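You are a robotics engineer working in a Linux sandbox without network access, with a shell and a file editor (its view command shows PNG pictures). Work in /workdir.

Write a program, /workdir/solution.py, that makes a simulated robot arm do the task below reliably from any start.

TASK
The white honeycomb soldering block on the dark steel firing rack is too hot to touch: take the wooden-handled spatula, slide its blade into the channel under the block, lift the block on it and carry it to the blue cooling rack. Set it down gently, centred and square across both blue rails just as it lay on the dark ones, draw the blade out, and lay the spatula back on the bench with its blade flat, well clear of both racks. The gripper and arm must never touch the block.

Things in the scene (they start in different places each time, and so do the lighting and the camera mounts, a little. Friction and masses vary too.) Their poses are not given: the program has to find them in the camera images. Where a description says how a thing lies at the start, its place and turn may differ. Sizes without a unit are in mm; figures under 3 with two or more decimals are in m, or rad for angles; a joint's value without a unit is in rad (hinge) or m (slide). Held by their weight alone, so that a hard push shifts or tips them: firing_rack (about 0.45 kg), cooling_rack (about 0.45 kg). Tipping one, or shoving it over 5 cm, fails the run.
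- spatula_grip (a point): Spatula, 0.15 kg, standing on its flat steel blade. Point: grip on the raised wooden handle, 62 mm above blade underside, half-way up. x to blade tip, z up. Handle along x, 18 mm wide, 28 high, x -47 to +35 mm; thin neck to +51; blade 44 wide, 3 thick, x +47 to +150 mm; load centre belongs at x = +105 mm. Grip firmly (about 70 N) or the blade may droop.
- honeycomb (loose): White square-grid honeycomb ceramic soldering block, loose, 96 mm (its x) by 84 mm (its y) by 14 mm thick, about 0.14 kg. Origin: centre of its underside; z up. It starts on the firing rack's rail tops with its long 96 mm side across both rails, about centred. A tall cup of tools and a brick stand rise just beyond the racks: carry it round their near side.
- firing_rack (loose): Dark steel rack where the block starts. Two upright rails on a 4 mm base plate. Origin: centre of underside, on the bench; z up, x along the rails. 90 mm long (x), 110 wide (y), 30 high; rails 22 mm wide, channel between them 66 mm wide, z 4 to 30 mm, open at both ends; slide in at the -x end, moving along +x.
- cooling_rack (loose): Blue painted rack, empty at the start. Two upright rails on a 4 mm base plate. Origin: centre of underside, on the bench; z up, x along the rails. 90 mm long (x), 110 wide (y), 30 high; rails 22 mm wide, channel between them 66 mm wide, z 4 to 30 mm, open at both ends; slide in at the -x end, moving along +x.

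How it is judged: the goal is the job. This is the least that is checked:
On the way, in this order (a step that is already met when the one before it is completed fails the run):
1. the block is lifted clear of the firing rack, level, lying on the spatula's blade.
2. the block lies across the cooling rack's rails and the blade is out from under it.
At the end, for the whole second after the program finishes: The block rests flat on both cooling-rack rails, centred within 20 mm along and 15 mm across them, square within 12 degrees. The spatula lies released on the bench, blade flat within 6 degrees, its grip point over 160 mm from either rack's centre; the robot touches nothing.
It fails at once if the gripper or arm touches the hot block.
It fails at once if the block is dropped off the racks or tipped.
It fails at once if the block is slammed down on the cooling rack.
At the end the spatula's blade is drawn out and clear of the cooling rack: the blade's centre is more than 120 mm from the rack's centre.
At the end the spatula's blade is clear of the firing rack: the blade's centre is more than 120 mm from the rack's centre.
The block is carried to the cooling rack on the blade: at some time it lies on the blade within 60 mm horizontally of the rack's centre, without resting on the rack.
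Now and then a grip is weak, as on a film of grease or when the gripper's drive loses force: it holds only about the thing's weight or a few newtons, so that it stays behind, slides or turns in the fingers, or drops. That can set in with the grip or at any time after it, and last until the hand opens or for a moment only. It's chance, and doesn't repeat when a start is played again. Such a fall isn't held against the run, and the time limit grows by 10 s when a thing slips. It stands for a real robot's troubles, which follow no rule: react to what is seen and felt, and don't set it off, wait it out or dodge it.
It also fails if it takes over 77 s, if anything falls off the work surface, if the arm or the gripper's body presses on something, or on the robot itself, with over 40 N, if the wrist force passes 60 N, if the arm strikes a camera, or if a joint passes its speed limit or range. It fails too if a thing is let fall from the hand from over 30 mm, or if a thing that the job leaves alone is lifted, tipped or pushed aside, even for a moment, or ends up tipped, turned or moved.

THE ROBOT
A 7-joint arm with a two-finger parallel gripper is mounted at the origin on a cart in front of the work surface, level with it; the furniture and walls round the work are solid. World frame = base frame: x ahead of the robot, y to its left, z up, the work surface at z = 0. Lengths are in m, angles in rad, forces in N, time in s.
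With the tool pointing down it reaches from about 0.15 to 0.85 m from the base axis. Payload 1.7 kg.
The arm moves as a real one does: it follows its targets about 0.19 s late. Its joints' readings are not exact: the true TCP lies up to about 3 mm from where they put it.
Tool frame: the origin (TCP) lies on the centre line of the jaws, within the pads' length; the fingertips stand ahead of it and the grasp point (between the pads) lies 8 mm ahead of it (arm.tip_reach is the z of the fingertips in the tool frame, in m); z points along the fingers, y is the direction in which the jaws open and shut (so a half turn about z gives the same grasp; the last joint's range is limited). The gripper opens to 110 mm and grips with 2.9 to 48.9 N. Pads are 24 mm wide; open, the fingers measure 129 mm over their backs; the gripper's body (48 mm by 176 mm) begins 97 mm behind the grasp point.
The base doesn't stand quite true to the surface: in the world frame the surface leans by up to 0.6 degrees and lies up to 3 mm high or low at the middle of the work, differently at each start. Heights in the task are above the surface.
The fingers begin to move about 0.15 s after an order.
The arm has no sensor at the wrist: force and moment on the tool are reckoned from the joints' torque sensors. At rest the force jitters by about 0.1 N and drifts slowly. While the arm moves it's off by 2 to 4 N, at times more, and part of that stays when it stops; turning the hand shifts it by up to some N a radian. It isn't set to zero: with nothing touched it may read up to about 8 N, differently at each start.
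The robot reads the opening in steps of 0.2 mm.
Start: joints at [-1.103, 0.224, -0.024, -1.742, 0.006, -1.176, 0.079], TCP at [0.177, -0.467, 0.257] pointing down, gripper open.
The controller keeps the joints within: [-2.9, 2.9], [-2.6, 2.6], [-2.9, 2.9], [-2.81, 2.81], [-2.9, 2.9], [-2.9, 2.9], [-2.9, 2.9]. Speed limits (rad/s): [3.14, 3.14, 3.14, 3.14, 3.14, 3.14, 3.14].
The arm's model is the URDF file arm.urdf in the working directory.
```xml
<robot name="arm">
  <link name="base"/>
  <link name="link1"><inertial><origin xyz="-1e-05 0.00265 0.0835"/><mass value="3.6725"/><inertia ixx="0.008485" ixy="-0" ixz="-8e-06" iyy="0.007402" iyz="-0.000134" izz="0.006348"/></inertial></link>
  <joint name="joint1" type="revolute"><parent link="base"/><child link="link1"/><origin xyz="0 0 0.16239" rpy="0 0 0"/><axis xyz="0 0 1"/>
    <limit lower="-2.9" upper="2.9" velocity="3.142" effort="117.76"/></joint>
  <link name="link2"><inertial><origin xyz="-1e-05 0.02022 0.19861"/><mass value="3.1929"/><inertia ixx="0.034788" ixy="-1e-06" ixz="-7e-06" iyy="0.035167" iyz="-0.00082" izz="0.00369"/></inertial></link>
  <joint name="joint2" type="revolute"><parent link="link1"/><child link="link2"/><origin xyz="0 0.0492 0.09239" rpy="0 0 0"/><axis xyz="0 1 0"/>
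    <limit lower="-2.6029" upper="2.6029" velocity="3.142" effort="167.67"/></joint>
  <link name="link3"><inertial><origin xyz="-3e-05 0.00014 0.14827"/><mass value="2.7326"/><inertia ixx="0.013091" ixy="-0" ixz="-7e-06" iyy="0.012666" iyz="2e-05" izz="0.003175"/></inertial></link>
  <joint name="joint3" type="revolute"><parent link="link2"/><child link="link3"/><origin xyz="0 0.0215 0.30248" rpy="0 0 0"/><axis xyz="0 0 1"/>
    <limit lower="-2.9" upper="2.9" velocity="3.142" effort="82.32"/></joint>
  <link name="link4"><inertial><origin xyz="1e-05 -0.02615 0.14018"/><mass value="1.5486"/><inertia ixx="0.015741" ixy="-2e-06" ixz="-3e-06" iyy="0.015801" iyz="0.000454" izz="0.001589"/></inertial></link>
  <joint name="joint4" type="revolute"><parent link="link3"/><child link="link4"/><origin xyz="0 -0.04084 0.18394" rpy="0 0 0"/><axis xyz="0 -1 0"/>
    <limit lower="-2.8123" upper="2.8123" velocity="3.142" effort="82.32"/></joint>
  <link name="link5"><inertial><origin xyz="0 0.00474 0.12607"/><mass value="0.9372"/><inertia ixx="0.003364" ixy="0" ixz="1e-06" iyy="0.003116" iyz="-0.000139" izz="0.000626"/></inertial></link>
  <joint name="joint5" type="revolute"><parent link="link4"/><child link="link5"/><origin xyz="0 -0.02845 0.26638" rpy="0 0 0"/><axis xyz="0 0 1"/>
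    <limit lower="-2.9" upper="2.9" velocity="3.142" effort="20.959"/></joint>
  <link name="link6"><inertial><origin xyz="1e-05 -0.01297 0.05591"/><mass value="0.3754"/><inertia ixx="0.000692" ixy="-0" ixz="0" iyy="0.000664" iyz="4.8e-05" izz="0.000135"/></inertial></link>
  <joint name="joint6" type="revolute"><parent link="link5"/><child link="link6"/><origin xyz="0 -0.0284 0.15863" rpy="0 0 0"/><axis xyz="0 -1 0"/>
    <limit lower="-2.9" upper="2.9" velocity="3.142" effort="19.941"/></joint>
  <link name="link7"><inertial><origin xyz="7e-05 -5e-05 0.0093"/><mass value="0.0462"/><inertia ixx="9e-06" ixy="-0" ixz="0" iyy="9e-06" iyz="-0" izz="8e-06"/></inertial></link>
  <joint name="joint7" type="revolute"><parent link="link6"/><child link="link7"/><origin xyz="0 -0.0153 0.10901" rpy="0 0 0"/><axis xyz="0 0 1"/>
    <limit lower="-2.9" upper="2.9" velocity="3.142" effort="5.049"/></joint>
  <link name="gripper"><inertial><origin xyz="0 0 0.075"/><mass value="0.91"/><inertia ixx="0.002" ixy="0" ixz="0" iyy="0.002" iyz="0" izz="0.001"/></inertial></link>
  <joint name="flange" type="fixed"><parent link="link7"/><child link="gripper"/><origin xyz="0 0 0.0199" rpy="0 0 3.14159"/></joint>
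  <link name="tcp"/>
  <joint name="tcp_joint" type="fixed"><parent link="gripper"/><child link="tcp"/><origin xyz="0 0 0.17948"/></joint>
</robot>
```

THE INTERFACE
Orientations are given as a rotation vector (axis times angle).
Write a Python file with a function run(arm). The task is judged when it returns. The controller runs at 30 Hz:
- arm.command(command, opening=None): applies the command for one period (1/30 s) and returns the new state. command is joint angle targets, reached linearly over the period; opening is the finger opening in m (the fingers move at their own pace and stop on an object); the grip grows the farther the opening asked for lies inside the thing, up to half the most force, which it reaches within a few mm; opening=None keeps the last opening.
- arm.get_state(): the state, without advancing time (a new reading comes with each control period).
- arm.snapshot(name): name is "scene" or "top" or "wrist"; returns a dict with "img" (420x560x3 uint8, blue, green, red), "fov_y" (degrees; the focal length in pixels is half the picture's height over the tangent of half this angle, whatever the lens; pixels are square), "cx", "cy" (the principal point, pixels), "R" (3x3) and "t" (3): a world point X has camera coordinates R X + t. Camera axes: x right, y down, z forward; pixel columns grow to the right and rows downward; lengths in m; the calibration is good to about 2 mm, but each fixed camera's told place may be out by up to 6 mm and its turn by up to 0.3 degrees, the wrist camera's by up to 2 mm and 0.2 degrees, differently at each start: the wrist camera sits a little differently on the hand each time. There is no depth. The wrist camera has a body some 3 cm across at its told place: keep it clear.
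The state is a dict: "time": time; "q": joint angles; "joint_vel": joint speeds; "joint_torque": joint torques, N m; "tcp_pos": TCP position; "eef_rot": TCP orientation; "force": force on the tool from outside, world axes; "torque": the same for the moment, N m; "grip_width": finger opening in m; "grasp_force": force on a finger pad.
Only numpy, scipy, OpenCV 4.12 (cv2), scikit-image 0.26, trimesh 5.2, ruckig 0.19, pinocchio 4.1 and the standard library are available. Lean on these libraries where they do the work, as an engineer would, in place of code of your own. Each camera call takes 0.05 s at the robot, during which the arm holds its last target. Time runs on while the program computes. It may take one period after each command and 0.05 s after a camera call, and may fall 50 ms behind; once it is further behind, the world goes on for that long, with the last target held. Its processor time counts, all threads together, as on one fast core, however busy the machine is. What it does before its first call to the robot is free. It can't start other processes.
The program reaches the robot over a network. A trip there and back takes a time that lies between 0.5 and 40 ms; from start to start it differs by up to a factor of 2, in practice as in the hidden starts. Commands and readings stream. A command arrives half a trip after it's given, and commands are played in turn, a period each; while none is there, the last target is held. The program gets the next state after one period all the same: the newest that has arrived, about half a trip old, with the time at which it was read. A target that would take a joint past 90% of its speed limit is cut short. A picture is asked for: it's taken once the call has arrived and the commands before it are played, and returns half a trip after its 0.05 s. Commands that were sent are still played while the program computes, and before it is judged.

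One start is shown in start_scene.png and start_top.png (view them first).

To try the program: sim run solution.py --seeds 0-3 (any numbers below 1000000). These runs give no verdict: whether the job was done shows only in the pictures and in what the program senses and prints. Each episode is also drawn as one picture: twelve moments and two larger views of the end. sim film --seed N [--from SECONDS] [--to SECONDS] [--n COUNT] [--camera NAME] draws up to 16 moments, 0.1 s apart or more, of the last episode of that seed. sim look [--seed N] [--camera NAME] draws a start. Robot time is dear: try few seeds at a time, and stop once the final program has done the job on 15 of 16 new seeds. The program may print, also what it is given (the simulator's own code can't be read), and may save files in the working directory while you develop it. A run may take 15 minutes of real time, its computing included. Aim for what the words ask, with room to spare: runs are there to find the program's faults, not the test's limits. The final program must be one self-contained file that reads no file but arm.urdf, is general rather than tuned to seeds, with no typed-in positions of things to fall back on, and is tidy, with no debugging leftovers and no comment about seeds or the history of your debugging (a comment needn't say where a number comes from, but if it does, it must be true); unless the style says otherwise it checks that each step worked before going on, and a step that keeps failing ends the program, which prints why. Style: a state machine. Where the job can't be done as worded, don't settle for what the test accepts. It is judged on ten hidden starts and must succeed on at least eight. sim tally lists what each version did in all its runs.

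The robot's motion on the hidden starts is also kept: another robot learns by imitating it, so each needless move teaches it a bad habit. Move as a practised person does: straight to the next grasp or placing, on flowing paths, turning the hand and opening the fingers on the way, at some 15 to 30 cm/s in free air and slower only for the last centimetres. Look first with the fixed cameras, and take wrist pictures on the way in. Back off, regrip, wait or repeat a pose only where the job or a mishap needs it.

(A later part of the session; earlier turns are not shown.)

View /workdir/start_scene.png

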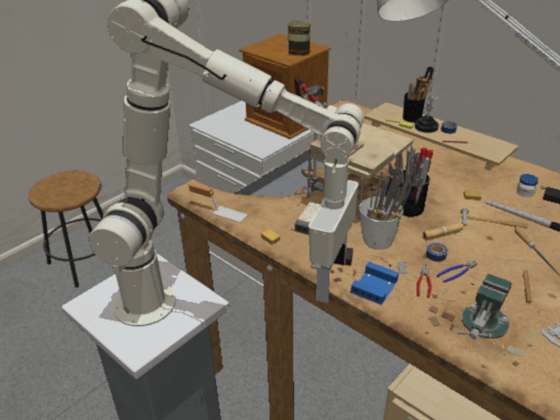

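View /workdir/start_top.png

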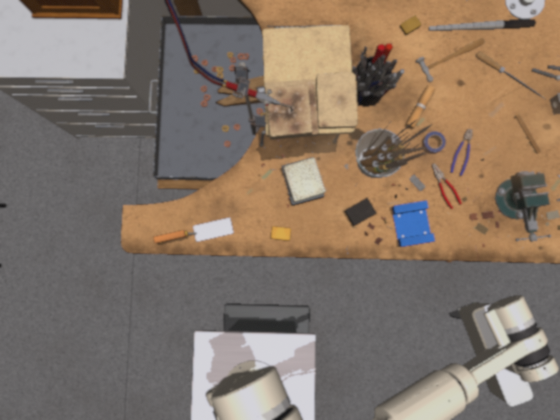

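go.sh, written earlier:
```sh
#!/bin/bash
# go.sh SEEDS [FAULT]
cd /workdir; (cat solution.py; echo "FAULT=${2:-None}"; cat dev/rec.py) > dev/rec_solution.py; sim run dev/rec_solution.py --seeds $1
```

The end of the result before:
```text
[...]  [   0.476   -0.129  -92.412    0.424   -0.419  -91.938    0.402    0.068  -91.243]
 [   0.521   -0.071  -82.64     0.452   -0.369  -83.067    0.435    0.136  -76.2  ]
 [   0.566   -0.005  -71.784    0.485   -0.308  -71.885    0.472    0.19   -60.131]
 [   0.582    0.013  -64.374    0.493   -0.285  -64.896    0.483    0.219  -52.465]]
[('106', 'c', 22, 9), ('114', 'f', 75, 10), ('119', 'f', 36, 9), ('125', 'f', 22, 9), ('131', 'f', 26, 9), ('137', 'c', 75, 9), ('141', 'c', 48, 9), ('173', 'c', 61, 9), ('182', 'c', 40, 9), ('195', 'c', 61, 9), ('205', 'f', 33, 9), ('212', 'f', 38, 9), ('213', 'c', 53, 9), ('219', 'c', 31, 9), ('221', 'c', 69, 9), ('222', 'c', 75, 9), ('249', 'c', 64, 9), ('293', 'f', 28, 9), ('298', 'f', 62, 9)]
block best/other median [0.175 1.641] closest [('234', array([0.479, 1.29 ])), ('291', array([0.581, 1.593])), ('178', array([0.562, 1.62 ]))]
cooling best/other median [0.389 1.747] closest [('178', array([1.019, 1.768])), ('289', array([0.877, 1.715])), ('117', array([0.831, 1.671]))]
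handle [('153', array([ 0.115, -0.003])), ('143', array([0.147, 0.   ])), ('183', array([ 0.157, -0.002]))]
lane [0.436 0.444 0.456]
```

```bash
cd /workdir && cat solution.py
```

```bash
cd /workdir && cat dev/go.sh; cat dev/t12.py; cat dev/t13.py; cat dev/ana.py; sim tally | tail -30
```

```text
"""Move a hot soldering block from the firing rack to the cooling rack on a spatula.

The top camera finds the things, the wrist camera measures them on the way in by fitting
their outlines, and a state machine (class Job) does the work and checks every step.

Frames (z up): a rack's origin is the centre of its underside, x along the rails; the
block's is the centre of its underside, x along its short side; the spatula's is the load
centre on the blade's underside, x to the tip.
"""
from collections import Counter, deque
from contextlib import suppress
from itertools import combinations, product
from typing import NamedTuple

import cv2
import numpy as np
import pinocchio as pin
from scipy.interpolate import BPoly

MM = 1e-3
DEG = np.pi / 180
PERIOD = 1 / 30


class Failure(Exception):
    """The job cannot go on."""


class Mishap(Exception):
    """Something went wrong that setting the spatula down and taking it afresh may mend."""


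# ---------------------------------------------------------------- geometry

def frame(x=0.0, y=0.0, z=0.0, yaw=0.0, pitch=0.0, roll=0.0):
    """Homogeneous transform; a positive pitch dips the x axis."""
    pose = np.eye(4)
    pose[:3, :3] = pin.rpy.rpyToMatrix(roll, pitch, yaw)
    pose[:3, 3] = x, y, z
    return pose


def coords(pose):
    """x, y, z, yaw, pitch, roll of a transform."""
    return np.r_[pose[:3, 3], pin.rpy.matrixToRpy(pose[:3, :3].copy())[::-1]]


def levelled(pose):
    return frame(*coords(pose)[:4])


def raised(pose, height):
    return frame(z=height) @ pose


def relative(base, pose):
    return np.linalg.inv(base) @ pose


def apply(pose, points):
    return points @ pose[:3, :3].T + pose[:3, 3]


def distance(a, b):
    """Horizontal distance between the origins of two frames."""
    return np.linalg.norm(a[:2, 3] - b[:2, 3])


class Shape:
    """A union of boxes (x0, x1, y0, y1, z0, z1 in mm) with sample points along their edges."""

    def __init__(self, *boxes):
        self.boxes = MM * np.array(boxes, float).reshape(-1, 3, 2)
        points, tangents, faces = [], [], []
        axes = np.eye(3)
        for box, (a, b), (i, j) in product(self.boxes, combinations(range(3), 2),
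                                           product((0, 1), repeat=2)):
            along = 3 - a - b
            for s in np.arange(box[along, 0] + 2 * MM, box[along, 1] - 2 * MM, 2.5 * MM):
                points.append(s * axes[along] + box[a, i] * axes[a] + box[b, j] * axes[b])
                tangents.append(axes[along])
                faces.append([(2 * i - 1) * axes[a], (2 * j - 1) * axes[b]])
        self.points, self.tangents, self.faces = map(np.array, (points, tangents, faces))

    def crossed(self, pose, eye, points, margin=0.0):
        """Which of the lines of sight from the eye through the points pass through the shape."""
        back = np.linalg.inv(pose)
        eye = apply(back, eye)
        rays = apply(back, points) - eye + 1e-12
        slabs = (self.boxes + [-margin, margin] - eye[:, None]) / rays[:, None, :, None]
        enter, leave = slabs.min(3).max(2), slabs.max(3).min(2)
        return ((enter < leave) & (leave > 0)).any(1)


# The outlines that are fitted, as large as they look in the pictures.
RACK = Shape((-44.7, 44.7, -54.7, -33, 0, 30), (-44.7, 44.7, 33, 54.7, 0, 30),
             (-44.7, 44.7, -33, 33, 0, 4))
BLOCK_FACE = Shape((-42.6, 42.6, -48.6, 48.6, 15.0, 15.1))
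BLADE = Shape((-57.85, 44.85, -21.85, 21.85, 0, 3))
# What may hide them.
BLOCK = Shape((-42, 42, -48, 48, 0, 14))
HANDLE = Shape((-152, -70, -9, 9, 48, 76), (-70, -64, -6, 6, 55, 69), (-66, -52, -3, 3, 3, 60))
FINGER = Shape((-14, 14, -8, 8, -21, 60), (-22, 22, -12, 12, 40, 100))

RACK_END, PLATE_TOP, RAIL_TOP = 45 * MM, 4 * MM, 30 * MM
BLADE_TIP, BLADE_LENGTH, BLADE_WIDTH, BLADE_THICKNESS = 45 * MM, 103 * MM, 44 * MM, 3 * MM
BLADE_CENTRE = frame(BLADE_TIP - BLADE_LENGTH / 2)
GRIP_POINT = frame(-105 * MM, 0, 62 * MM)
HANDLE_WIDTH = 18 * MM
LOADING_HEIGHT = RAIL_TOP - BLADE_THICKNESS  # here the blade meets a block that lies on the rails
CLUTTER_HEIGHT = 22 * MM


# ---------------------------------------------------------------- vision

def spread(x, y, z, yaw, pitch=0.2, roll=0.2):
    """Standard deviations of a pose, given in mm and degrees."""
    return np.array([x * MM, y * MM, z * MM, yaw * DEG, pitch * DEG, roll * DEG])


class Fit(NamedTuple):
    pose: np.ndarray
    matched: int  # outline points that lie on an edge in the picture
    visible: int
    scatter: float = np.inf  # how far the edges lie from the outline, in pixels
    edge_width: float = 0.0  # in pixels

    @property
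    def good(self):
        return self.matched >= max(10, 0.65 * self.visible)

    @property
    def sharp(self):
        return self.edge_width < 2.8

    @property
    def merit(self):
        return (self.matched - 2 * (self.visible - self.matched)) / (self.visible + 10)


class View:
    """A calibrated picture in which known shapes can be measured."""

    def __init__(self, shot):
        self.image = shot["img"]
        self.size = np.array(self.image.shape[1::-1])
        self.focal = self.size[1] / 2 / np.tan(shot["fov_y"] * DEG / 2)
        self.centre = np.array([shot["cx"], shot["cy"]])
        self.from_world = np.eye(4)
        self.from_world[:3, :3], self.from_world[:3, 3] = shot["R"], shot["t"]
        self.pose = np.linalg.inv(self.from_world)
        self.eye = self.pose[:3, 3]
        self.obstructions = []

        blue, green, red = (plane.astype(np.float32) for plane in cv2.split(self.image))
        self.coolness = 200 * (blue - red) / (blue + red + 10)  # the same in light and shade
        self.white = np.minimum(np.minimum(blue, green), red)

    def project(self, points):
        seen = apply(self.from_world, points)
        return self.centre + self.focal * seen[..., :2] / np.maximum(seen[..., 2:], MM)

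    @staticmethod
    def sample(image, pixels):
        return cv2.remap(image, pixels.astype(np.float32), None, cv2.INTER_LINEAR)

    def fit_rack(self, guess, doubt, search, hidden_by=()):
        return self.fit(RACK, [self.coolness], guess, doubt, search, hidden_by)

    def fit_block(self, guess, doubt, search, hidden_by=()):
        without_grid = cv2.morphologyEx(self.white, cv2.MORPH_CLOSE, np.ones((3, 3)))
        return self.fit(BLOCK_FACE, [without_grid], guess, doubt, search, hidden_by)

    def fit_blade(self, guess, doubt, search, hidden_by=(), pivot=np.eye(4)):
        return self.fit(BLADE, [self.coolness, self.white / 2], guess, doubt, search,
                        [(HANDLE, guess), *hidden_by], pivot)

    def fit(self, shape, tones, guess, doubt, search, hidden_by, pivot=np.eye(4)):
        """Fit a shape's outline to the picture.

        The shape is brighter than its surroundings in one of the images `tones`. `doubt` is the
        spread of the guess about `pivot`, and `search` how many pixels the outline may be off.
        """
        base, back = guess @ pivot, np.linalg.inv(pivot)

        def posed(change):
            return base @ frame(*change) @ back

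        change = np.zeros(6)
        for turn, reach in enumerate((6, 4, 3, 2)):
            points, normals = self.outline(shape, posed(change), hidden_by)
            if len(points) < 8:
                return Fit(guess, 0, len(points))
            pixels = self.project(apply(posed(change), points))
            shift = self.best_shift(tones, pixels, normals, search) if turn < 2 else np.zeros(2)
            misses, blur, is_edge = self.nearest_edges(tones, pixels + shift, normals, reach)
            offsets = misses + normals @ shift
            slopes = np.stack([
                np.sum(normals * (self.project(apply(posed(change + nudge), points)) - pixels), 1)
                for nudge in 1e-5 * np.eye(6)], 1) / 1e-5
            for scale in (reach, 1.5, 0.7, 0.7):
                weighted = slopes.T * is_edge / (2 * blur * (1 + (misses / blur / scale) ** 2)) ** 2
                step = np.linalg.solve(weighted @ slopes + np.diag(doubt ** -2),
                                       weighted @ offsets - change / doubt ** 2)
                misses = offsets - slopes @ step
            change += step
        matched = np.sum(is_edge & (np.abs(misses) < 0.5 + blur))
        scatter = np.mean(np.where(is_edge, np.minimum(np.abs(misses), 3), 3))
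        return Fit(posed(change), matched, len(points), scatter,
                   self.edge_width(tones[0], pixels, normals))

    def outline(self, shape, pose, hidden_by):
        """The visible points of a shape's outline, and their outward normals in the picture."""
        to_eye = apply(np.linalg.inv(pose), self.eye) - shape.points
        facing = np.einsum("nfk,nk->nf", shape.faces, to_eye) > 0
        rim = facing[:, 0] != facing[:, 1]
        points, tangents = shape.points[rim], shape.tangents[rim]
        outward = np.cross(tangents, to_eye[rim])
        outward *= np.sign(np.einsum("nfk,nk->n", shape.faces[rim], outward))[:, None]
        outward /= np.linalg.norm(outward, axis=1, keepdims=True) + 1e-12
        world, beside = apply(pose, points), apply(pose, points + 1.5 * MM * outward)
        pixels = self.project(world)
        along = self.project(apply(pose, points + MM * tangents)) - pixels
        normals = along[:, ::-1] * [1, -1] / (np.linalg.norm(along, axis=1, keepdims=True) + 1e-9)
        normals *= np.sign(np.sum(normals * (self.project(beside) - pixels), 1))[:, None]
        keep = ((pixels > 4) & (pixels < self.size - 5)).all(1)
        keep &= ~shape.crossed(pose, self.eye, beside)
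        for other, other_pose in (*self.obstructions, *hidden_by):
            keep &= ~other.crossed(other_pose, self.eye, world, 1.5 * MM)
        return points[keep], normals[keep]

    def falls(self, tones, pixels, normals, reach):
        """How steeply the tone falls at each whole pixel within reach along the normals."""
        lines = pixels[:, None] + np.arange(-reach - 1, reach + 2)[:, None] * normals[:, None]
        values = np.array([self.sample(tone, lines) for tone in tones])
        return (values[..., :-2] - values[..., 2:]).max(0)

    def best_shift(self, tones, pixels, normals, search):
        """The shift in the picture that lays an outline on the most edges."""
        strength = cv2.blur(np.tanh(self.falls(tones, pixels, normals, search) / 60), (3, 1))
        shifts = np.mgrid[-search:search + 1:2, -search:search + 1:2].reshape(2, -1).T
        shifts = shifts[np.linalg.norm(shifts, axis=1) <= search]
        columns = np.rint(shifts @ normals.T).astype(int) + search
        return shifts[strength[np.arange(len(pixels)), columns].sum(1).argmax()]

    def edge_width(self, tone, pixels, normals):
        """Over how many pixels the broader edges of an outline are spread."""
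        falls = self.falls([tone], pixels, normals, 7)
        shares = falls / np.maximum(falls.max(1, keepdims=True), 1)
        return np.percentile(np.maximum(shares - 0.15, 0).sum(1), 70)

    def nearest_edges(self, tones, pixels, normals, reach):
        """The steepest fall within reach along each normal.

        Returns how far off its middle lies, how blurred it is (1 if sharp) and whether it is
        steep enough for an edge.
        """
        steps = np.arange(-reach - 4, reach + 5)
        falls = self.falls(tones, pixels, normals, reach + 4)
        rows, peak = np.arange(len(pixels)), falls[:, 4:-4].argmax(1) + 4
        top = falls[rows, peak]
        excess = falls - 0.4 * top[:, None]
        stretch = np.cumsum(excess <= 0, axis=1)
        excess *= (stretch == stretch[rows, peak][:, None]) & (excess > 0)
        middle = excess @ steps / (excess.sum(1) + 1e-6)
        return middle, np.maximum(np.count_nonzero(excess, axis=1) / 2.5, 1), top > 12


class BenchMap:
    """A picture redrawn as a map of the space in front of the robot."""

    CELL = 4 * MM
    LOOKS = {"spatula": ("pale", BLADE_LENGTH, BLADE_WIDTH, BLADE_THICKNESS),
             "block": ("pale", 84 * MM, 96 * MM, 44 * MM),
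             "cooling": ("blue", 90 * MM, 110 * MM, 20 * MM)}  # colour, length, width, height

    def __init__(self, view):
        self.view = view
        self.xy = np.moveaxis(np.mgrid[0.25:0.71:self.CELL, -0.62:0.50:self.CELL], 0, -1)
        blue, _, red = view.image[::4, ::4].reshape(-1, 3).T + 1.0
        self.wood_tint = np.median((blue / red)[(blue < 0.65 * red) & (red > 60)])
        odd = ~self.masks(CLUTTER_HEIGHT / 2)["wood"]
        self.occupied = cv2.morphologyEx(odd.astype(np.uint8), cv2.MORPH_OPEN, np.ones((3, 3))) > 0

    def colours(self, points):
        return np.moveaxis(View.sample(self.view.image, self.view.project(points)) + 1.0, -1, 0)

    def masks(self, height):
        blue, green, red = self.colours(np.insert(self.xy, 2, height, axis=2))
        warm = blue < 1.35 * self.wood_tint * red
        is_blue = (blue > 1.25 * red) & (blue > 1.15 * green)
        yellow = blue / green < 0.8 * np.median(blue[warm] / green[warm])
        pale = ~warm & ~is_blue & (green > 0.7 * np.median(green[warm]))
        return {"wood": warm & ~yellow, "blue": is_blue, "pale": pale}

    def cells_in(self, pose):
        """The x and y of every cell in a level frame."""
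        return np.moveaxis((self.xy - pose[:2, 3]) @ pose[:2, :2], -1, 0)

    def stencil(self, length, width, yaw, ahead=0.0):
        """For a patch of cells, how far they lie outside a rectangle `ahead` of its middle."""
        u, v = np.mgrid[-23:24, -23:24] * self.CELL
        c, s = np.cos(yaw), np.sin(yaw)
        return np.maximum(abs(c * u + s * v - ahead) - length / 2, abs(c * v - s * u) - width / 2)

    def find(self, name, like=None):
        """A thing's rough pose, or None.

        The block and the rack look the same after a half turn: they take their height and
        general heading from the pose `like`.
        """
        colour, length, width, height = self.LOOKS[name]
        mask = self.masks(height)[colour].astype(np.float32)
        matches = []
        for yaw in np.arange(0, 180, 6) * DEG:
            outside = self.stencil(length, width, yaw)
            body, ring = outside < 0, (outside > 2 * MM) & (outside < 16 * MM)
            kernel = (body / body.sum() - ring / ring.sum()).astype(np.float32)
            _, score, _, (column, row) = cv2.minMaxLoc(cv2.filter2D(mask, -1, kernel))
            matches.append((score, *self.xy[row, column], yaw))
        score, x, y, yaw = max(matches)
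        if score < 0.5:
            return None
        doubt = spread(8, 8, 0.5, 6)
        if name == "spatula":
            guesses = [frame(x, y, 0, heading) @ np.linalg.inv(BLADE_CENTRE)
                       for heading in (yaw, yaw + np.pi)]
            return max((levelled(self.view.fit_blade(guess, doubt, 4).pose) for guess in guesses),
                       key=self.handle_contrast)
        # Both are nearly square, so their outlines decide which side is the longer.
        guesses = sorted((frame(x, y, like[2, 3], yaw + k * np.pi / 2) for k in range(4)),
< truncated lines 332-745 >
...     raise Mishap("the spatula has shifted in the fingers")
        self.held, self.at["spatula"] = relative(hand, fit.pose), fit.pose
        return view, fit.pose

    def check_block(self, give=4 * MM):
        """Check the blade and measure the block above it; returns its pose on the spatula."""
        view, spatula = self.check_blade(give)
        fit = view.fit_block(self.block_as_expected(spatula), spread(5, 5, 5, 3, 0.5, 0.5), 24)
        if not fit.good:
            raise Mishap("the block is not where it should be")
        self.at["block"] = fit.pose
        if self.load is None:
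            view.obstructions += [(BLADE, spatula), (HANDLE, spatula)]
            self.measure_rack_under_block(view)
        return relative(spatula, fit.pose)

    def check_load(self, give=4 * MM):
        load = self.check_block(give)
        if not self.can_carry(load) or abs(load[2, 3] - BLADE_THICKNESS) > 6 * MM:
            raise Mishap("the block does not lie on the blade")
        self.load = load

    @staticmethod
    def can_carry(load):
        return -16 * MM < load[0, 3] < 42 * MM and abs(load[1, 3]) < 19 * MM

    def rack_under_block(self):
        for name in ("firing", "cooling"):
            x, y, z = relative(self.at[name], self.at["block"])[:3, 3]
            if np.hypot(x, y) < 45 * MM and abs(z - RAIL_TOP) < 15 * MM:
                return name
        return None

    def block_is_placed(self):
        x, y, _, yaw, _, _ = np.abs(coords(relative(self.at["cooling"], self.at["block"])))
        return self.rack_under_block() == "cooling" and x < 12 * MM and y < 9 * MM and yaw < 8 * DEG

    def blade_is_in(self, name):
        x, y, z = relative(self.at[name], self.spatula_now)[:3, 3]
        return -75 * MM < x < 30 * MM and abs(y) < 15 * MM and z < RAIL_TOP

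    def clear_of_racks(self, spatula, margin):
        return all(distance(spatula @ BLADE_CENTRE, self.at[name]) > 120 * MM + margin
                   and distance(spatula @ GRIP_POINT, self.at[name]) > 160 * MM + margin
                   for name in ("firing", "cooling"))

    def spatula_is_put_away(self):
        spatula = self.at["spatula"]
        is_flat = spatula[2, 2] > np.cos(3 * DEG) and abs(spatula[2, 3] - self.home[2, 3]) < 8 * MM
        return is_flat and self.clear_of_racks(spatula, 25 * MM)

    # ---- planning

    def plan(self):
        """With all things measured, choose the ways into the channels and the spatula's home."""
        self.bench.xy += np.mean([(self.at[name] - self.on_map[name])[:2, 3]
                                  for name in ("spatula", "block", "cooling")], axis=0)
        for name, other in (("firing", "cooling"), ("cooling", "firing")):
            gap = self.bench.free_run(self.at[name], Scoop.LONGEST_GAP)
            is_rack = distance(self.at[name] @ frame(-RACK_END - gap), self.at[other]) < 100 * MM
            self.scoops[name] = Scoop(gap, RAIL_TOP if is_rack else CLUTTER_HEIGHT)
        self.home = levelled(self.at["spatula"])
        while not self.clear_of_racks(self.home, 45 * MM):
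            self.home = self.home @ frame(-5 * MM)

    def placing_pose(self, height):
        """The spatula's pose that centres its load on the cooling rack, as the channel allows."""
        x, y, _, yaw, _, _ = coords(np.linalg.inv(self.load))
        return self.at["cooling"] @ frame(x, np.clip(y, -5 * MM, 5 * MM), height,
                                          np.clip(yaw, -3 * DEG, 3 * DEG))

    def resting_place(self, spatula):
        """Where a loose spatula can stand: in the channel it is at, or else on free bench."""
        for name in ("firing", "cooling"):
            loaded_above = self.load is not None and distance(spatula, self.at[name]) < 45 * MM
            if loaded_above or self.blade_is_in(name):
                return self.at[name] @ frame(z=PLATE_TOP)
        height = spatula[2, 3] - self.home[2, 3]
        below = raised(spatula, -height)
        if self.load is None:
            # A blade that has swung down has its tip further back, and goes flat about the tip.
            reach, drop = BLADE_TIP - PINCH[0, 3], PINCH[2, 3]
            swung_reach = np.sqrt(max(reach ** 2 + drop ** 2 - (drop + height) ** 2, 0))
            below = below @ frame(swung_reach - reach)
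        return self.bench.free_spot(below, self.load, self.at["block"])

    # ---- states

    def look(self):
        """Find everything in the top picture."""
        self.bench = BenchMap(View(self.arm.snapshot("top")))
        spatula = self.bench.find("spatula")
        if spatula is None:
            return self.look
        block = self.bench.find("block", like=raised(spatula, RAIL_TOP))
        cooling = self.bench.find("cooling", like=spatula)
        if block is None or cooling is None:
            return self.look
        self.on_map = {"spatula": spatula, "block": block, "firing": raised(block, -RAIL_TOP),
                       "cooling": cooling}
        self.at = dict(self.on_map)
        self.bench.forget_spatula(spatula)
        self.lane = self.bench.near_edge(block, cooling) + LANE_INSET
        return self.reach

    def reach(self):
        """Swing over the racks to the spatula, measuring all three on the way."""
        spatula = self.at["spatula"]
        racks = sorted((self.at["firing"], self.at["cooling"]),
                       key=lambda rack: -distance(rack, spatula))
        over = [levelled(rack) @ frame(80 * MM, -30 * MM, 140 * MM) for rack in racks]
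        for name in sorted(self.unsure):
            self.measure_in_passing(name)
        self.move(*over, spatula @ frame(15 * MM, 0, 70 * MM), speed=FREE_SPEED)
        self.hand.opening = READY_OPENING
        self.wait(lambda: "spatula" not in self.unsure, 0.5)
        self.cues.clear()
        return self.survey

    def survey(self):
        """Go and look at whatever is still unmeasured, and decide whether work is left."""
        for name in ("block", "cooling", "spatula"):
            if name in self.unsure and not self.inspect(name):
                raise Failure(f"cannot make out '{name}' anywhere near where it should be")
        on_blade = self.can_carry(relative(self.at["spatula"], self.at["block"]))
        if not (self.rack_under_block() or on_blade):
            raise Failure("the block has fallen where the blade cannot get under it")
        return self.verify if self.block_is_placed() and self.spatula_is_put_away() else self.take

    def take(self):
        """Come down on the handle and grip it."""
        spatula = self.at["spatula"]
        self.hand.opening = READY_OPENING
        x, y, z, yaw, _, _ = np.abs(coords(relative(spatula, self.spatula_aim)))
        astride = x < 35 * MM and y < 8 * MM and z < 20 * MM and yaw < 10 * DEG
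        if not astride:
            self.rise_to(spatula[2, 3] + 45 * MM)
            self.move(raised(spatula, 50 * MM), raised(spatula, 15 * MM), speed=CARRY_SPEED)
        self.move(spatula, speed=NEAR_SPEED)
        self.arrive(1.5 * MM if astride else 10 * MM)
        self.hand.opening = 0.0
        if not self.wait(self.grip_is_firm, 0.9):
            raise Mishap("no firm grip on the handle")
        view, hand = self.wrist_view()
        fit = view.fit_blade(hand @ self.held, spread(4, 2, 2, 1, 1), 16,
                             [(BLOCK, self.at["block"])], PINCH)
        if not fit.good:
            raise Mishap("the blade is not in front of the fingers")
        self.held, self.at["spatula"] = relative(hand, fit.pose), fit.pose
        self.holding = True
        if self.home is None:
            self.plan()

        rack = self.rack_under_block()
        if rack is None:
            return self.lift
        self.source = rack
        if self.block_is_placed():
            return self.withdraw if self.blade_is_in(rack) else self.put_back
        return self.scoop if self.blade_is_in(rack) else self.approach

    def approach(self):
        """Bring the blade's tip into the channel under the block."""
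        rack, way = self.at[self.source], self.scoops[self.source]
        other = self.at["cooling" if self.source == "firing" else "firing"]
        start, gate = self.spatula_aim, way.gate(rack)
        if distance(start, other) < distance(start, gate):
            self.when(lambda: distance(self.spatula_now, other) < 160 * MM
                      and self.spatula_now[2, 3] > other[2, 3] + 45 * MM, self.check_blade)
        self.pick_up()
        self.move(raised(start, TRAVEL_HEIGHT + 10 * MM), gate, speed=FREE_SPEED)
        self.when_near(gate, 15 * MM, self.check_blade)
        self.move(way.mouth(rack), speed=NEAR_SPEED)
        self.move(way.bend(rack), speed=NEAR_SPEED)
        return self.scoop

    def scoop(self):
        """Level the blade under the block's centre."""
        rack = self.at[self.source]
        along = relative(rack, self.at["block"])[0, 3]
        self.move(rack @ frame(along, 0, Scoop.LEVEL_HEIGHT), speed=NEAR_SPEED)
        self.arrive(5 * MM)
        self.cues.clear()
        if not self.can_carry(self.check_block()):
            raise Mishap("the blade is not under the block")
        return self.lift

    def lift(self):
        """Raise the blade until it carries the block well clear of the rails."""
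        x, y, _, yaw, _, _ = coords(relative(self.spatula_aim, self.at["block"]))
        contact = self.at["block"][2, 3] - BLADE_THICKNESS
        bench = self.at[self.source][2, 3]
        top = raised(levelled(self.spatula_aim), bench + LIFT_HEIGHT - self.spatula_aim[2, 3])
        self.rise_to(contact - 3 * MM, 0.07)
        self.load = frame(x, y, BLADE_THICKNESS, yaw)
        self.rise_to(contact + 2 * MM, TOUCH_SPEED)
        self.move(top, speed=NEAR_SPEED)
        self.wait(lambda: self.spatula_now[2, 3] > bench + LOADING_HEIGHT + 10 * MM)
        self.check_load(give=10 * MM)
        return self.carry

    def carry(self):
        """Carry the block to just above the cooling rack, round the near side of the bench."""
        goal = self.placing_pose(ARRIVAL_HEIGHT)
        start, end = coords(self.spatula_aim), coords(goal)
        controls = [start + share * (end - start) for share in (0.2, 0.8)]
        if distance(self.spatula_aim, goal) > 80 * MM:
            for control in controls:
                control[0] = min(control[0], self.lane)
            self.when_near(goal, 130 * MM, self.check_load)
        self.move(*(frame(*control[:4]) for control in controls), goal, speed=CARRY_SPEED)
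        return self.lower

    def lower(self):
        """Let the block down on the rails and see that it stays there."""
        self.move(self.placing_pose(LOADING_HEIGHT + 7 * MM), speed=0.05)
        self.move(self.placing_pose(LOADING_HEIGHT - 3 * MM), speed=TOUCH_SPEED)
        self.move(self.placing_pose(Scoop.LEVEL_HEIGHT), speed=0.06)
        self.at["block"] = self.placing_pose(LOADING_HEIGHT) @ self.load
        self.load, self.source = None, "cooling"
        self.arrive(4 * MM)
        if self.check_block()[2, 3] < BLADE_THICKNESS + 3 * MM:
            raise Mishap("the block did not come to rest on the rails")
        return self.withdraw if self.block_is_placed() else self.scoop

    def withdraw(self):
        """Draw the blade out of the channel."""
        rack, way = self.at["cooling"], self.scoops["cooling"]
        if self.spatula_aim[2, 3] < rack[2, 3] + PLATE_TOP + 5 * MM:
            self.rise_to(rack[2, 3] + Scoop.LEVEL_HEIGHT, 0.06)
        self.move(way.bend(rack), speed=NEAR_SPEED)
        self.move(way.mouth(rack), speed=0.15)
        self.move(way.gate(rack), speed=0.15)
        self.check_blade()
        return self.put_back

    def put_back(self):
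        """Lay the spatula on the bench and let go."""
        if self.spatula_aim[2, 3] < self.home[2, 3] + 15 * MM:
            self.pick_up()
        self.move(raised(self.spatula_aim @ frame(-30 * MM), 20 * MM),
                  raised(self.home, TRAVEL_HEIGHT), raised(self.home, 20 * MM), speed=FREE_SPEED)
        self.move(raised(self.home, 5 * MM), speed=0.07)
        self.check_blade()
        self.move(self.home, speed=TOUCH_SPEED)
        self.arrive(2 * MM)
        self.let_go()
        self.rise_to(self.home[2, 3] + TRAVEL_HEIGHT)
        self.arrive(10 * MM)
        self.at["spatula"] = self.home
        self.unsure.add("spatula")
        self.measure("spatula", self.wrist_view()[0], spread(10, 10, 3, 5, 2, 2))
        return self.survey

    def verify(self):
        """With the hand clear, see that the block has stayed on the cooling rack."""
        self.rise_to(self.home[2, 3] + TRAVEL_HEIGHT - 5 * MM)
        self.arrive(2 * MM)
        block = View(self.arm.snapshot("top")).fit_block(self.at["block"], spread(10, 10, 1, 5), 8)
        rack = self.bench.view.fit_rack(self.on_map["cooling"], spread(10, 10, 1, 5), 8)
        if block.matched > block.visible / 2 and distance(block.pose, rack.pose) < 12 * MM:
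            return None
        return None if self.inspect("block") and self.block_is_placed() else self.survey

    def recover(self):
        """Stop, set the spatula down if the fingers still have it, and let go."""
        self.cues.clear()
        self.hand.halt(run_on=0.45)
        was_holding, self.holding = self.holding, False
        stopped = resting = levelled(self.spatula_aim)
        if was_holding and self.handle_in_fingers() and stopped[2, 3] > self.home[2, 3] + 7 * MM:
            resting = self.resting_place(stopped)
            self.set_down(resting)
        if self.load is not None:
            self.at["block"], self.load = resting @ self.load, None
            for name in ("firing", "cooling"):
                if distance(resting, self.at[name]) < 45 * MM:
                    self.at["block"][2, 3] = self.at[name][2, 3] + RAIL_TOP
        # What the blade has been near may have been moved; going forward it can plough unseen.
        places = [stopped, resting]
        if relative(self.at["spatula"], stopped)[0, 3] > 0:
            places.extend(np.linspace(self.at["spatula"], stopped, 10))
        self.unsure |= {name for name in ("block", "cooling")
                        if min(distance(place, self.at[name]) for place in places) < 120 * MM}
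        self.unsure.add("spatula")
        self.at["spatula"] = resting
        self.let_go()
        return self.survey


def run(arm):
    job = Job(arm, pin.buildModelFromUrdf("arm.urdf"))
    try:
        job.run()
    except Failure as failure:
        print(f"Stopped: {failure}.")
        return
    along, across, _, turn, _, _ = coords(relative(job.at["cooling"], job.at["block"]))
    clearance = min(distance(job.at["spatula"] @ BLADE_CENTRE, job.at[rack])
                    for rack in ("firing", "cooling"))
    print(f"Done: the block is {along / MM:+.1f} mm along, {across / MM:+.1f} mm across and "
          f"{turn / DEG:+.1f} degrees off the cooling rack's centre; "
          f"the blade lies {clearance / MM:.0f} mm from the nearer rack.")
```

```text
#!/bin/bash
# go.sh SEEDS [FAULT]
cd /workdir; (cat solution.py; echo "FAULT=${2:-None}"; cat dev/rec.py) > dev/rec_solution.py; sim run dev/rec_solution.py --seeds $1
import sys; sys.path[:0]=['.','dev']
from solution import *
import pickle,glob,lib,os
from scipy.optimize import least_squares
np.set_printoptions(precision=3,suppress=True,linewidth=200)
d=pickle.load(open(sorted(glob.glob('data/s_*'))[0],'rb')); T,S=View(d['top']),View(d['scene'])
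def tri(a,b): r=least_squares(lambda X:np.r_[T.project(X)-a,S.project(X)-b],[.6,0,.1]); print(r.x,np.abs(r.fun).max()); return r.x
A=tri((344.3,120.8),(372,177)); B=tri((253.8,127.5),(312.5,147)); C=tri((370,140),(382,210)); R=24.5/T.focal*(T.eye[2]-C[2]); print('rim radius',R)
obs={'slab':np.array([B+u*(A-B)+[w,0,h] for u in np.linspace(0,1,24) for w in np.linspace(0,.1,11) for h in(-.015,0,.03)]),
     'cup':np.array([[C[0]+r*np.cos(a),C[1]+r*np.sin(a),z] for a in np.linspace(0,6.28,50) for z,r in [(z,R*(.8+.2*z/C[2])) for z in np.linspace(0,C[2],8)]+[(z,R*.75) for z in np.linspace(C[2],.25,8)]])}
body=np.array([[[-.024,.024],[-.088,.088],[.089,.18]],[[.057,.089],[-.016,.016],[.14,.18]],[[-.014,.014],[-.04,.04],[-.02,.09]]])
def bd(P,b): return np.linalg.norm(np.maximum(np.maximum(b[None,:,:,0]-P[:,None],P[:,None]-b[None,:,:,1]),0),axis=2).min()
for fn in sorted(glob.glob('data/r_*.txt'),key=os.path.getmtime)[2:]:
    log,p=pickle.load(open(fn[:-3]+'pkl','rb')); m={}
    for s in log[::2]:
        H=lib.fk(s['q'])@Hand.TURN_OVER
        for k,P in obs.items():
            m[k]=min(m.get(k,(1,)),(round(bd(apply(np.linalg.inv(H),P),body),3),s['state']))
            if s['load'] is not None and k=='cup': m['blk']=min(m.get('blk',(1,)),(round(bd(apply(np.linalg.inv(H@s['held']@s['load']),P),BLOCK.boxes),3),s['state']))
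    if min(v[0] for v in m.values())<.035: print(fn[7:16],{k:(float(v[0]),v[1]) for k,v in m.items()})
for x,y,yaw in((.565,-.08,-90),(.565,-.09,-100),(.55,-.12,-100),(.565,-.13,-100),(.51,-.41,-100),(.51,-.41,-80),(.49,-.36,-100)):
    w=Scoop(.105,.022); rk=frame(x,y,0,yaw*DEG); o={}
    for k,P in obs.items(): o[k]=round(min(bd(apply(np.linalg.inv(sp@GRASP),P),body) for sp in (w.gate(rk),w.mouth(rk),w.bend(rk),raised(rk,.015),raised(rk,.064)))*1e3)
    print(x,y,yaw,o)
import sys; sys.path[:0]=['.','dev']
from solution import *
import pickle,glob,lib,os
from scipy.optimize import least_squares
np.set_printoptions(precision=3,suppress=True,linewidth=200)
_,p=pickle.load(open('data/e4.pkl','rb')); V=[View(c) for c in p]
def tri(n,**o):
    r=least_squares(lambda X:np.concatenate([V[int(k[1])].project(X)-np.array(u)/2 for k,u in o.items()]),[.6,-.2,.1]); print(n,r.x,round(np.abs(r.fun).max(),1)); return r.x
if 0: tri('slabR',v0=(240,72),v1=(640,70),v2=(1035,75)); tri('slabL',v1=(125,95),v2=(530,98))
if 0: tri('A',v0=(405,180),v1=(843,22)); tri('A2',v0=(405,255),v1=(790,255)); tri('B',v0=(424,8),v1=(888,12)); tri('C',v0=(513,125),v1=(1062,130)); tri('D',v0=(560,63),v1=(1100,52)); tri('E',v0=(550,35),v1=(1075,45)); tri('rim',v0=(450,340),v1=(815,340)); tri('brass',v0=(458,272),v1=(850,275))
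sc=[]; _f=View.fit
def f2(s,*a,**k):
    r=_f(s,*a,**k); sc.append(r.scatter); return r
View.fit=f2
ref=pickle.load(open(sorted(glob.glob('data/s_*'))[1],'rb'))['top']; sift=cv2.SIFT_create()
# register each free picture to a calibrated one, by bench texture
rr=cv2.imread('data/look/100.png'); out=[]
m=np.zeros((420,560),np.uint8); m[:260,120:]=255
k0,d0=sift.detectAndCompute(ref['img'],m)
for f in sorted(glob.glob('data/look/*.png')):
    im=cv2.imread(f); k,d=sift.detectAndCompute(cv2.GaussianBlur(im,(0,0),.8),None)
    ms=[a for a,b in cv2.BFMatcher().knnMatch(d,d0,k=2) if a.distance<.75*b.distance]
    H,inl=cv2.findHomography(np.float32([k[a.queryIdx].pt for a in ms]),np.float32([k0[a.trainIdx].pt for a in ms]),cv2.RANSAC,1.5)
    sh=dict(ref,img=cv2.warpPerspective(im,H,(560,420)))
    class A:
        def snapshot(s,n): return sh
    sc.clear(); j=Job.__new__(Job); j.arm=A(); j.scoops={}; nxt=j.look()
    if nxt.__name__!='reach': print(f,'NOT FOUND'); continue
    j.plan(); out.append((f[10:13],j.at,j.scoops,j.lane,inl.sum(),list(sc),[j.bench.handle_contrast(j.at['spatula']),j.bench.handle_contrast(j.at['spatula']@frame(-.013,yaw=np.pi))]))
pickle.dump(out,open('data/layouts.pkl','wb'))
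L=np.array([[coords(x)[[0,1,3]]*[1,1,1/DEG] for x in sorted((a['firing'],a['cooling']),key=lambda r:-r[1,3])+[a['spatula']]] for _,a,*_ in out])
print(len(out),'min inliers',min(o[4] for o in out)); print(np.percentile(L.reshape(-1,9),[0,5,50,95,100],axis=0))
print([(o[0],k[0],round(s.depth*1e3),round(s.pitch/DEG)) for o in out for k,s in o[2].items() if s.depth>.02])

S=np.array([o[5] for o in out]); H=np.array([o[6] for o in out])
for n,c in(('block',S[:,2:4]),('cooling',S[:,4:6])): c=np.sort(c,1); i=np.argsort(c[:,1]-c[:,0])[:3]; print(n,'best/other median',np.median(c,0),'closest',[(out[k][0],c[k]) for k in i])
i=np.argsort(H[:,0]-H[:,1])[:3]; print('handle',[(out[k][0],H[k]) for k in i]); print('lane',np.percentile([o[3] for o in out],[0,50,100]))
import sys; sys.path.insert(0,'.'); sys.path.insert(0,'dev')
from solution import *
import pickle,lib
def boxdist(P,boxes):
    d=np.maximum(boxes[None,:,:,0]-P[:,None],P[:,None]-boxes[None,:,:,1])
    return np.where((d<0).all(2),d.max(2),np.linalg.norm(np.maximum(d,0),axis=2)).min()
G=np.array([(x,y,z) for x in np.linspace(-58,45,36) for y in np.linspace(-22,22,9) for z in(0,3)])*MM
B=np.array([(x,y,0) for x in np.linspace(-42,42,15) for y in np.linspace(-48,48,17)])*MM
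rows=[]
for fn in sys.argv[1:]:
    log,p=pickle.load(open(fn,'rb')); m={}
    for s in log:
        if not s['holding']: continue
        S=lib.fk(s['q'])@Hand.TURN_OVER@s['held']; at=s['at']; st=s['state']
        def rec(k,v): m[k]=min(m.get(k,1),v)
        for r in('firing','cooling'): rec(st[:4]+':'+r[0],boxdist(apply(relative(at[r],S),G),RACK.boxes))
        if s['load'] is None and st in('approach','scoop','withdraw','put_back'): rec(st[:4]+':b',boxdist(apply(relative(at['block'],S),G),BLOCK.boxes))
        if s['load'] is not None:
            W=apply(S@s['load'],B); rec('cup',np.linalg.norm(W[:,:2]-[.615,-.315],axis=1).min()-.06); rec('edge',W[:,0].min()-.35+.048)
    t=np.array([s['time'] for s in log]); X=np.array([s['tcp_pos'] for s in log]); V=np.linalg.norm(X[2:]-X[:-2],axis=1)/(t[2:]-t[:-2])
    vz=[ (log[i+1]['tcp_pos'][2]-log[i-1]['tcp_pos'][2])/(t[i+1]-t[i-1]) for i,s in enumerate(log[:-1]) if s['state']=='lower' and abs((lib.fk(s['q'])@Hand.TURN_OVER@s['held'])[2,3]-s['at']['cooling'][2,3]-.027)<.002]
    print(fn[-13:-4],' '.join('%s %.0f'%(k,v*1e3) for k,v in m.items() if v<.03 or k in('cup','edge')),'| touch %.0f mm/s'%(-1e3*min(vz,default=0)),'gf %.1f'%min([s['grasp_force'] for s in log if s['holding']],default=0))
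    im=np.full((200,1500,3),255,np.uint8); k=1500/max(t[-1],17)
    for v in(.1,.2,.3): cv2.line(im,(0,int(195-v*550)),(1500,int(195-v*550)),(220,220,220))
    for c in p: cv2.line(im,(int(c['time']*k),0),(int(c['time']*k),200),(200,255,200))
    cv2.polylines(im,[np.int32(np.c_[t[1:-1]*k,195-V*550])],False,(200,0,0),2)
    cv2.polylines(im,[np.int32(np.c_[t*k,195-X[:,2]*700])],False,(0,0,200),1)
    for a,b in zip(log,log[1:]):
        if a['state']!=b['state']: cv2.putText(im,b['state'],(int(b['time']*k),12),0,.45,(0,0,0))
    rows.append(im)
cv2.imwrite('pics/b.png',np.vstack(rows[:8]))
versions 1-19: 39 runs
version 20, dev/rec_solution.py: 1 runs, on seeds 6; peak wrist force 4 N, highest fall 0 mm, largest shift of a thing to be left alone 0 mm
version 21, dev/rec_solution.py: 1 runs, on seeds 7; peak wrist force 3 N, highest fall 0 mm, largest shift of a thing to be left alone 0 mm
version 22, dev/rec_solution.py: 1 runs, on seeds 3; peak wrist force 4 N, highest fall 14 mm, largest shift of a thing to be left alone 0 mm
version 23, dev/rec_solution.py: 1 runs, on seeds 1; peak wrist force 4 N, highest fall 17 mm, largest shift of a thing to be left alone 0 mm
version 24, dev/rec_solution.py: 1 runs, on seeds 5; peak wrist force 4 N, highest fall 26 mm, largest shift of a thing to be left alone 0 mm
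version 25, dev/rec_solution.py: 1 runs, on seeds 11; peak wrist force 3 N, highest fall 3 mm, largest shift of a thing to be left alone 0 mm
version 26, dev/rec_solution.py: 8 runs, on seeds 20-27; peak wrist force 6 N, highest fall 0 mm, largest shift of a thing to be left alone 0 mm
version 27, dev/rec_solution.py: 1 runs, on seeds 26; peak wrist force 5 N, highest fall 0 mm, largest shift of a thing to be left alone 0 mm
version 28, dev/rec_solution.py: 1 runs, on seeds 11; peak wrist force 6 N, highest fall 20 mm, largest shift of a thing to be left alone 0 mm
version 29, dev/rec_solution.py: 1 runs, on seeds 22; peak wrist force 4 N, highest fall 8 mm, largest shift of a thing to be left alone 0 mm
version 30, dev/rec_solution.py: 1 runs, on seeds 10; peak wrist force 4 N, highest fall 0 mm, largest shift of a thing to be left alone 0 mm
version 31, dev/e4.py: 1 runs, on seeds 10; peak wrist force 1 N, highest fall 0 mm, largest shift of a thing to be left alone 0 mm
The program as it stands hasn't run.
```

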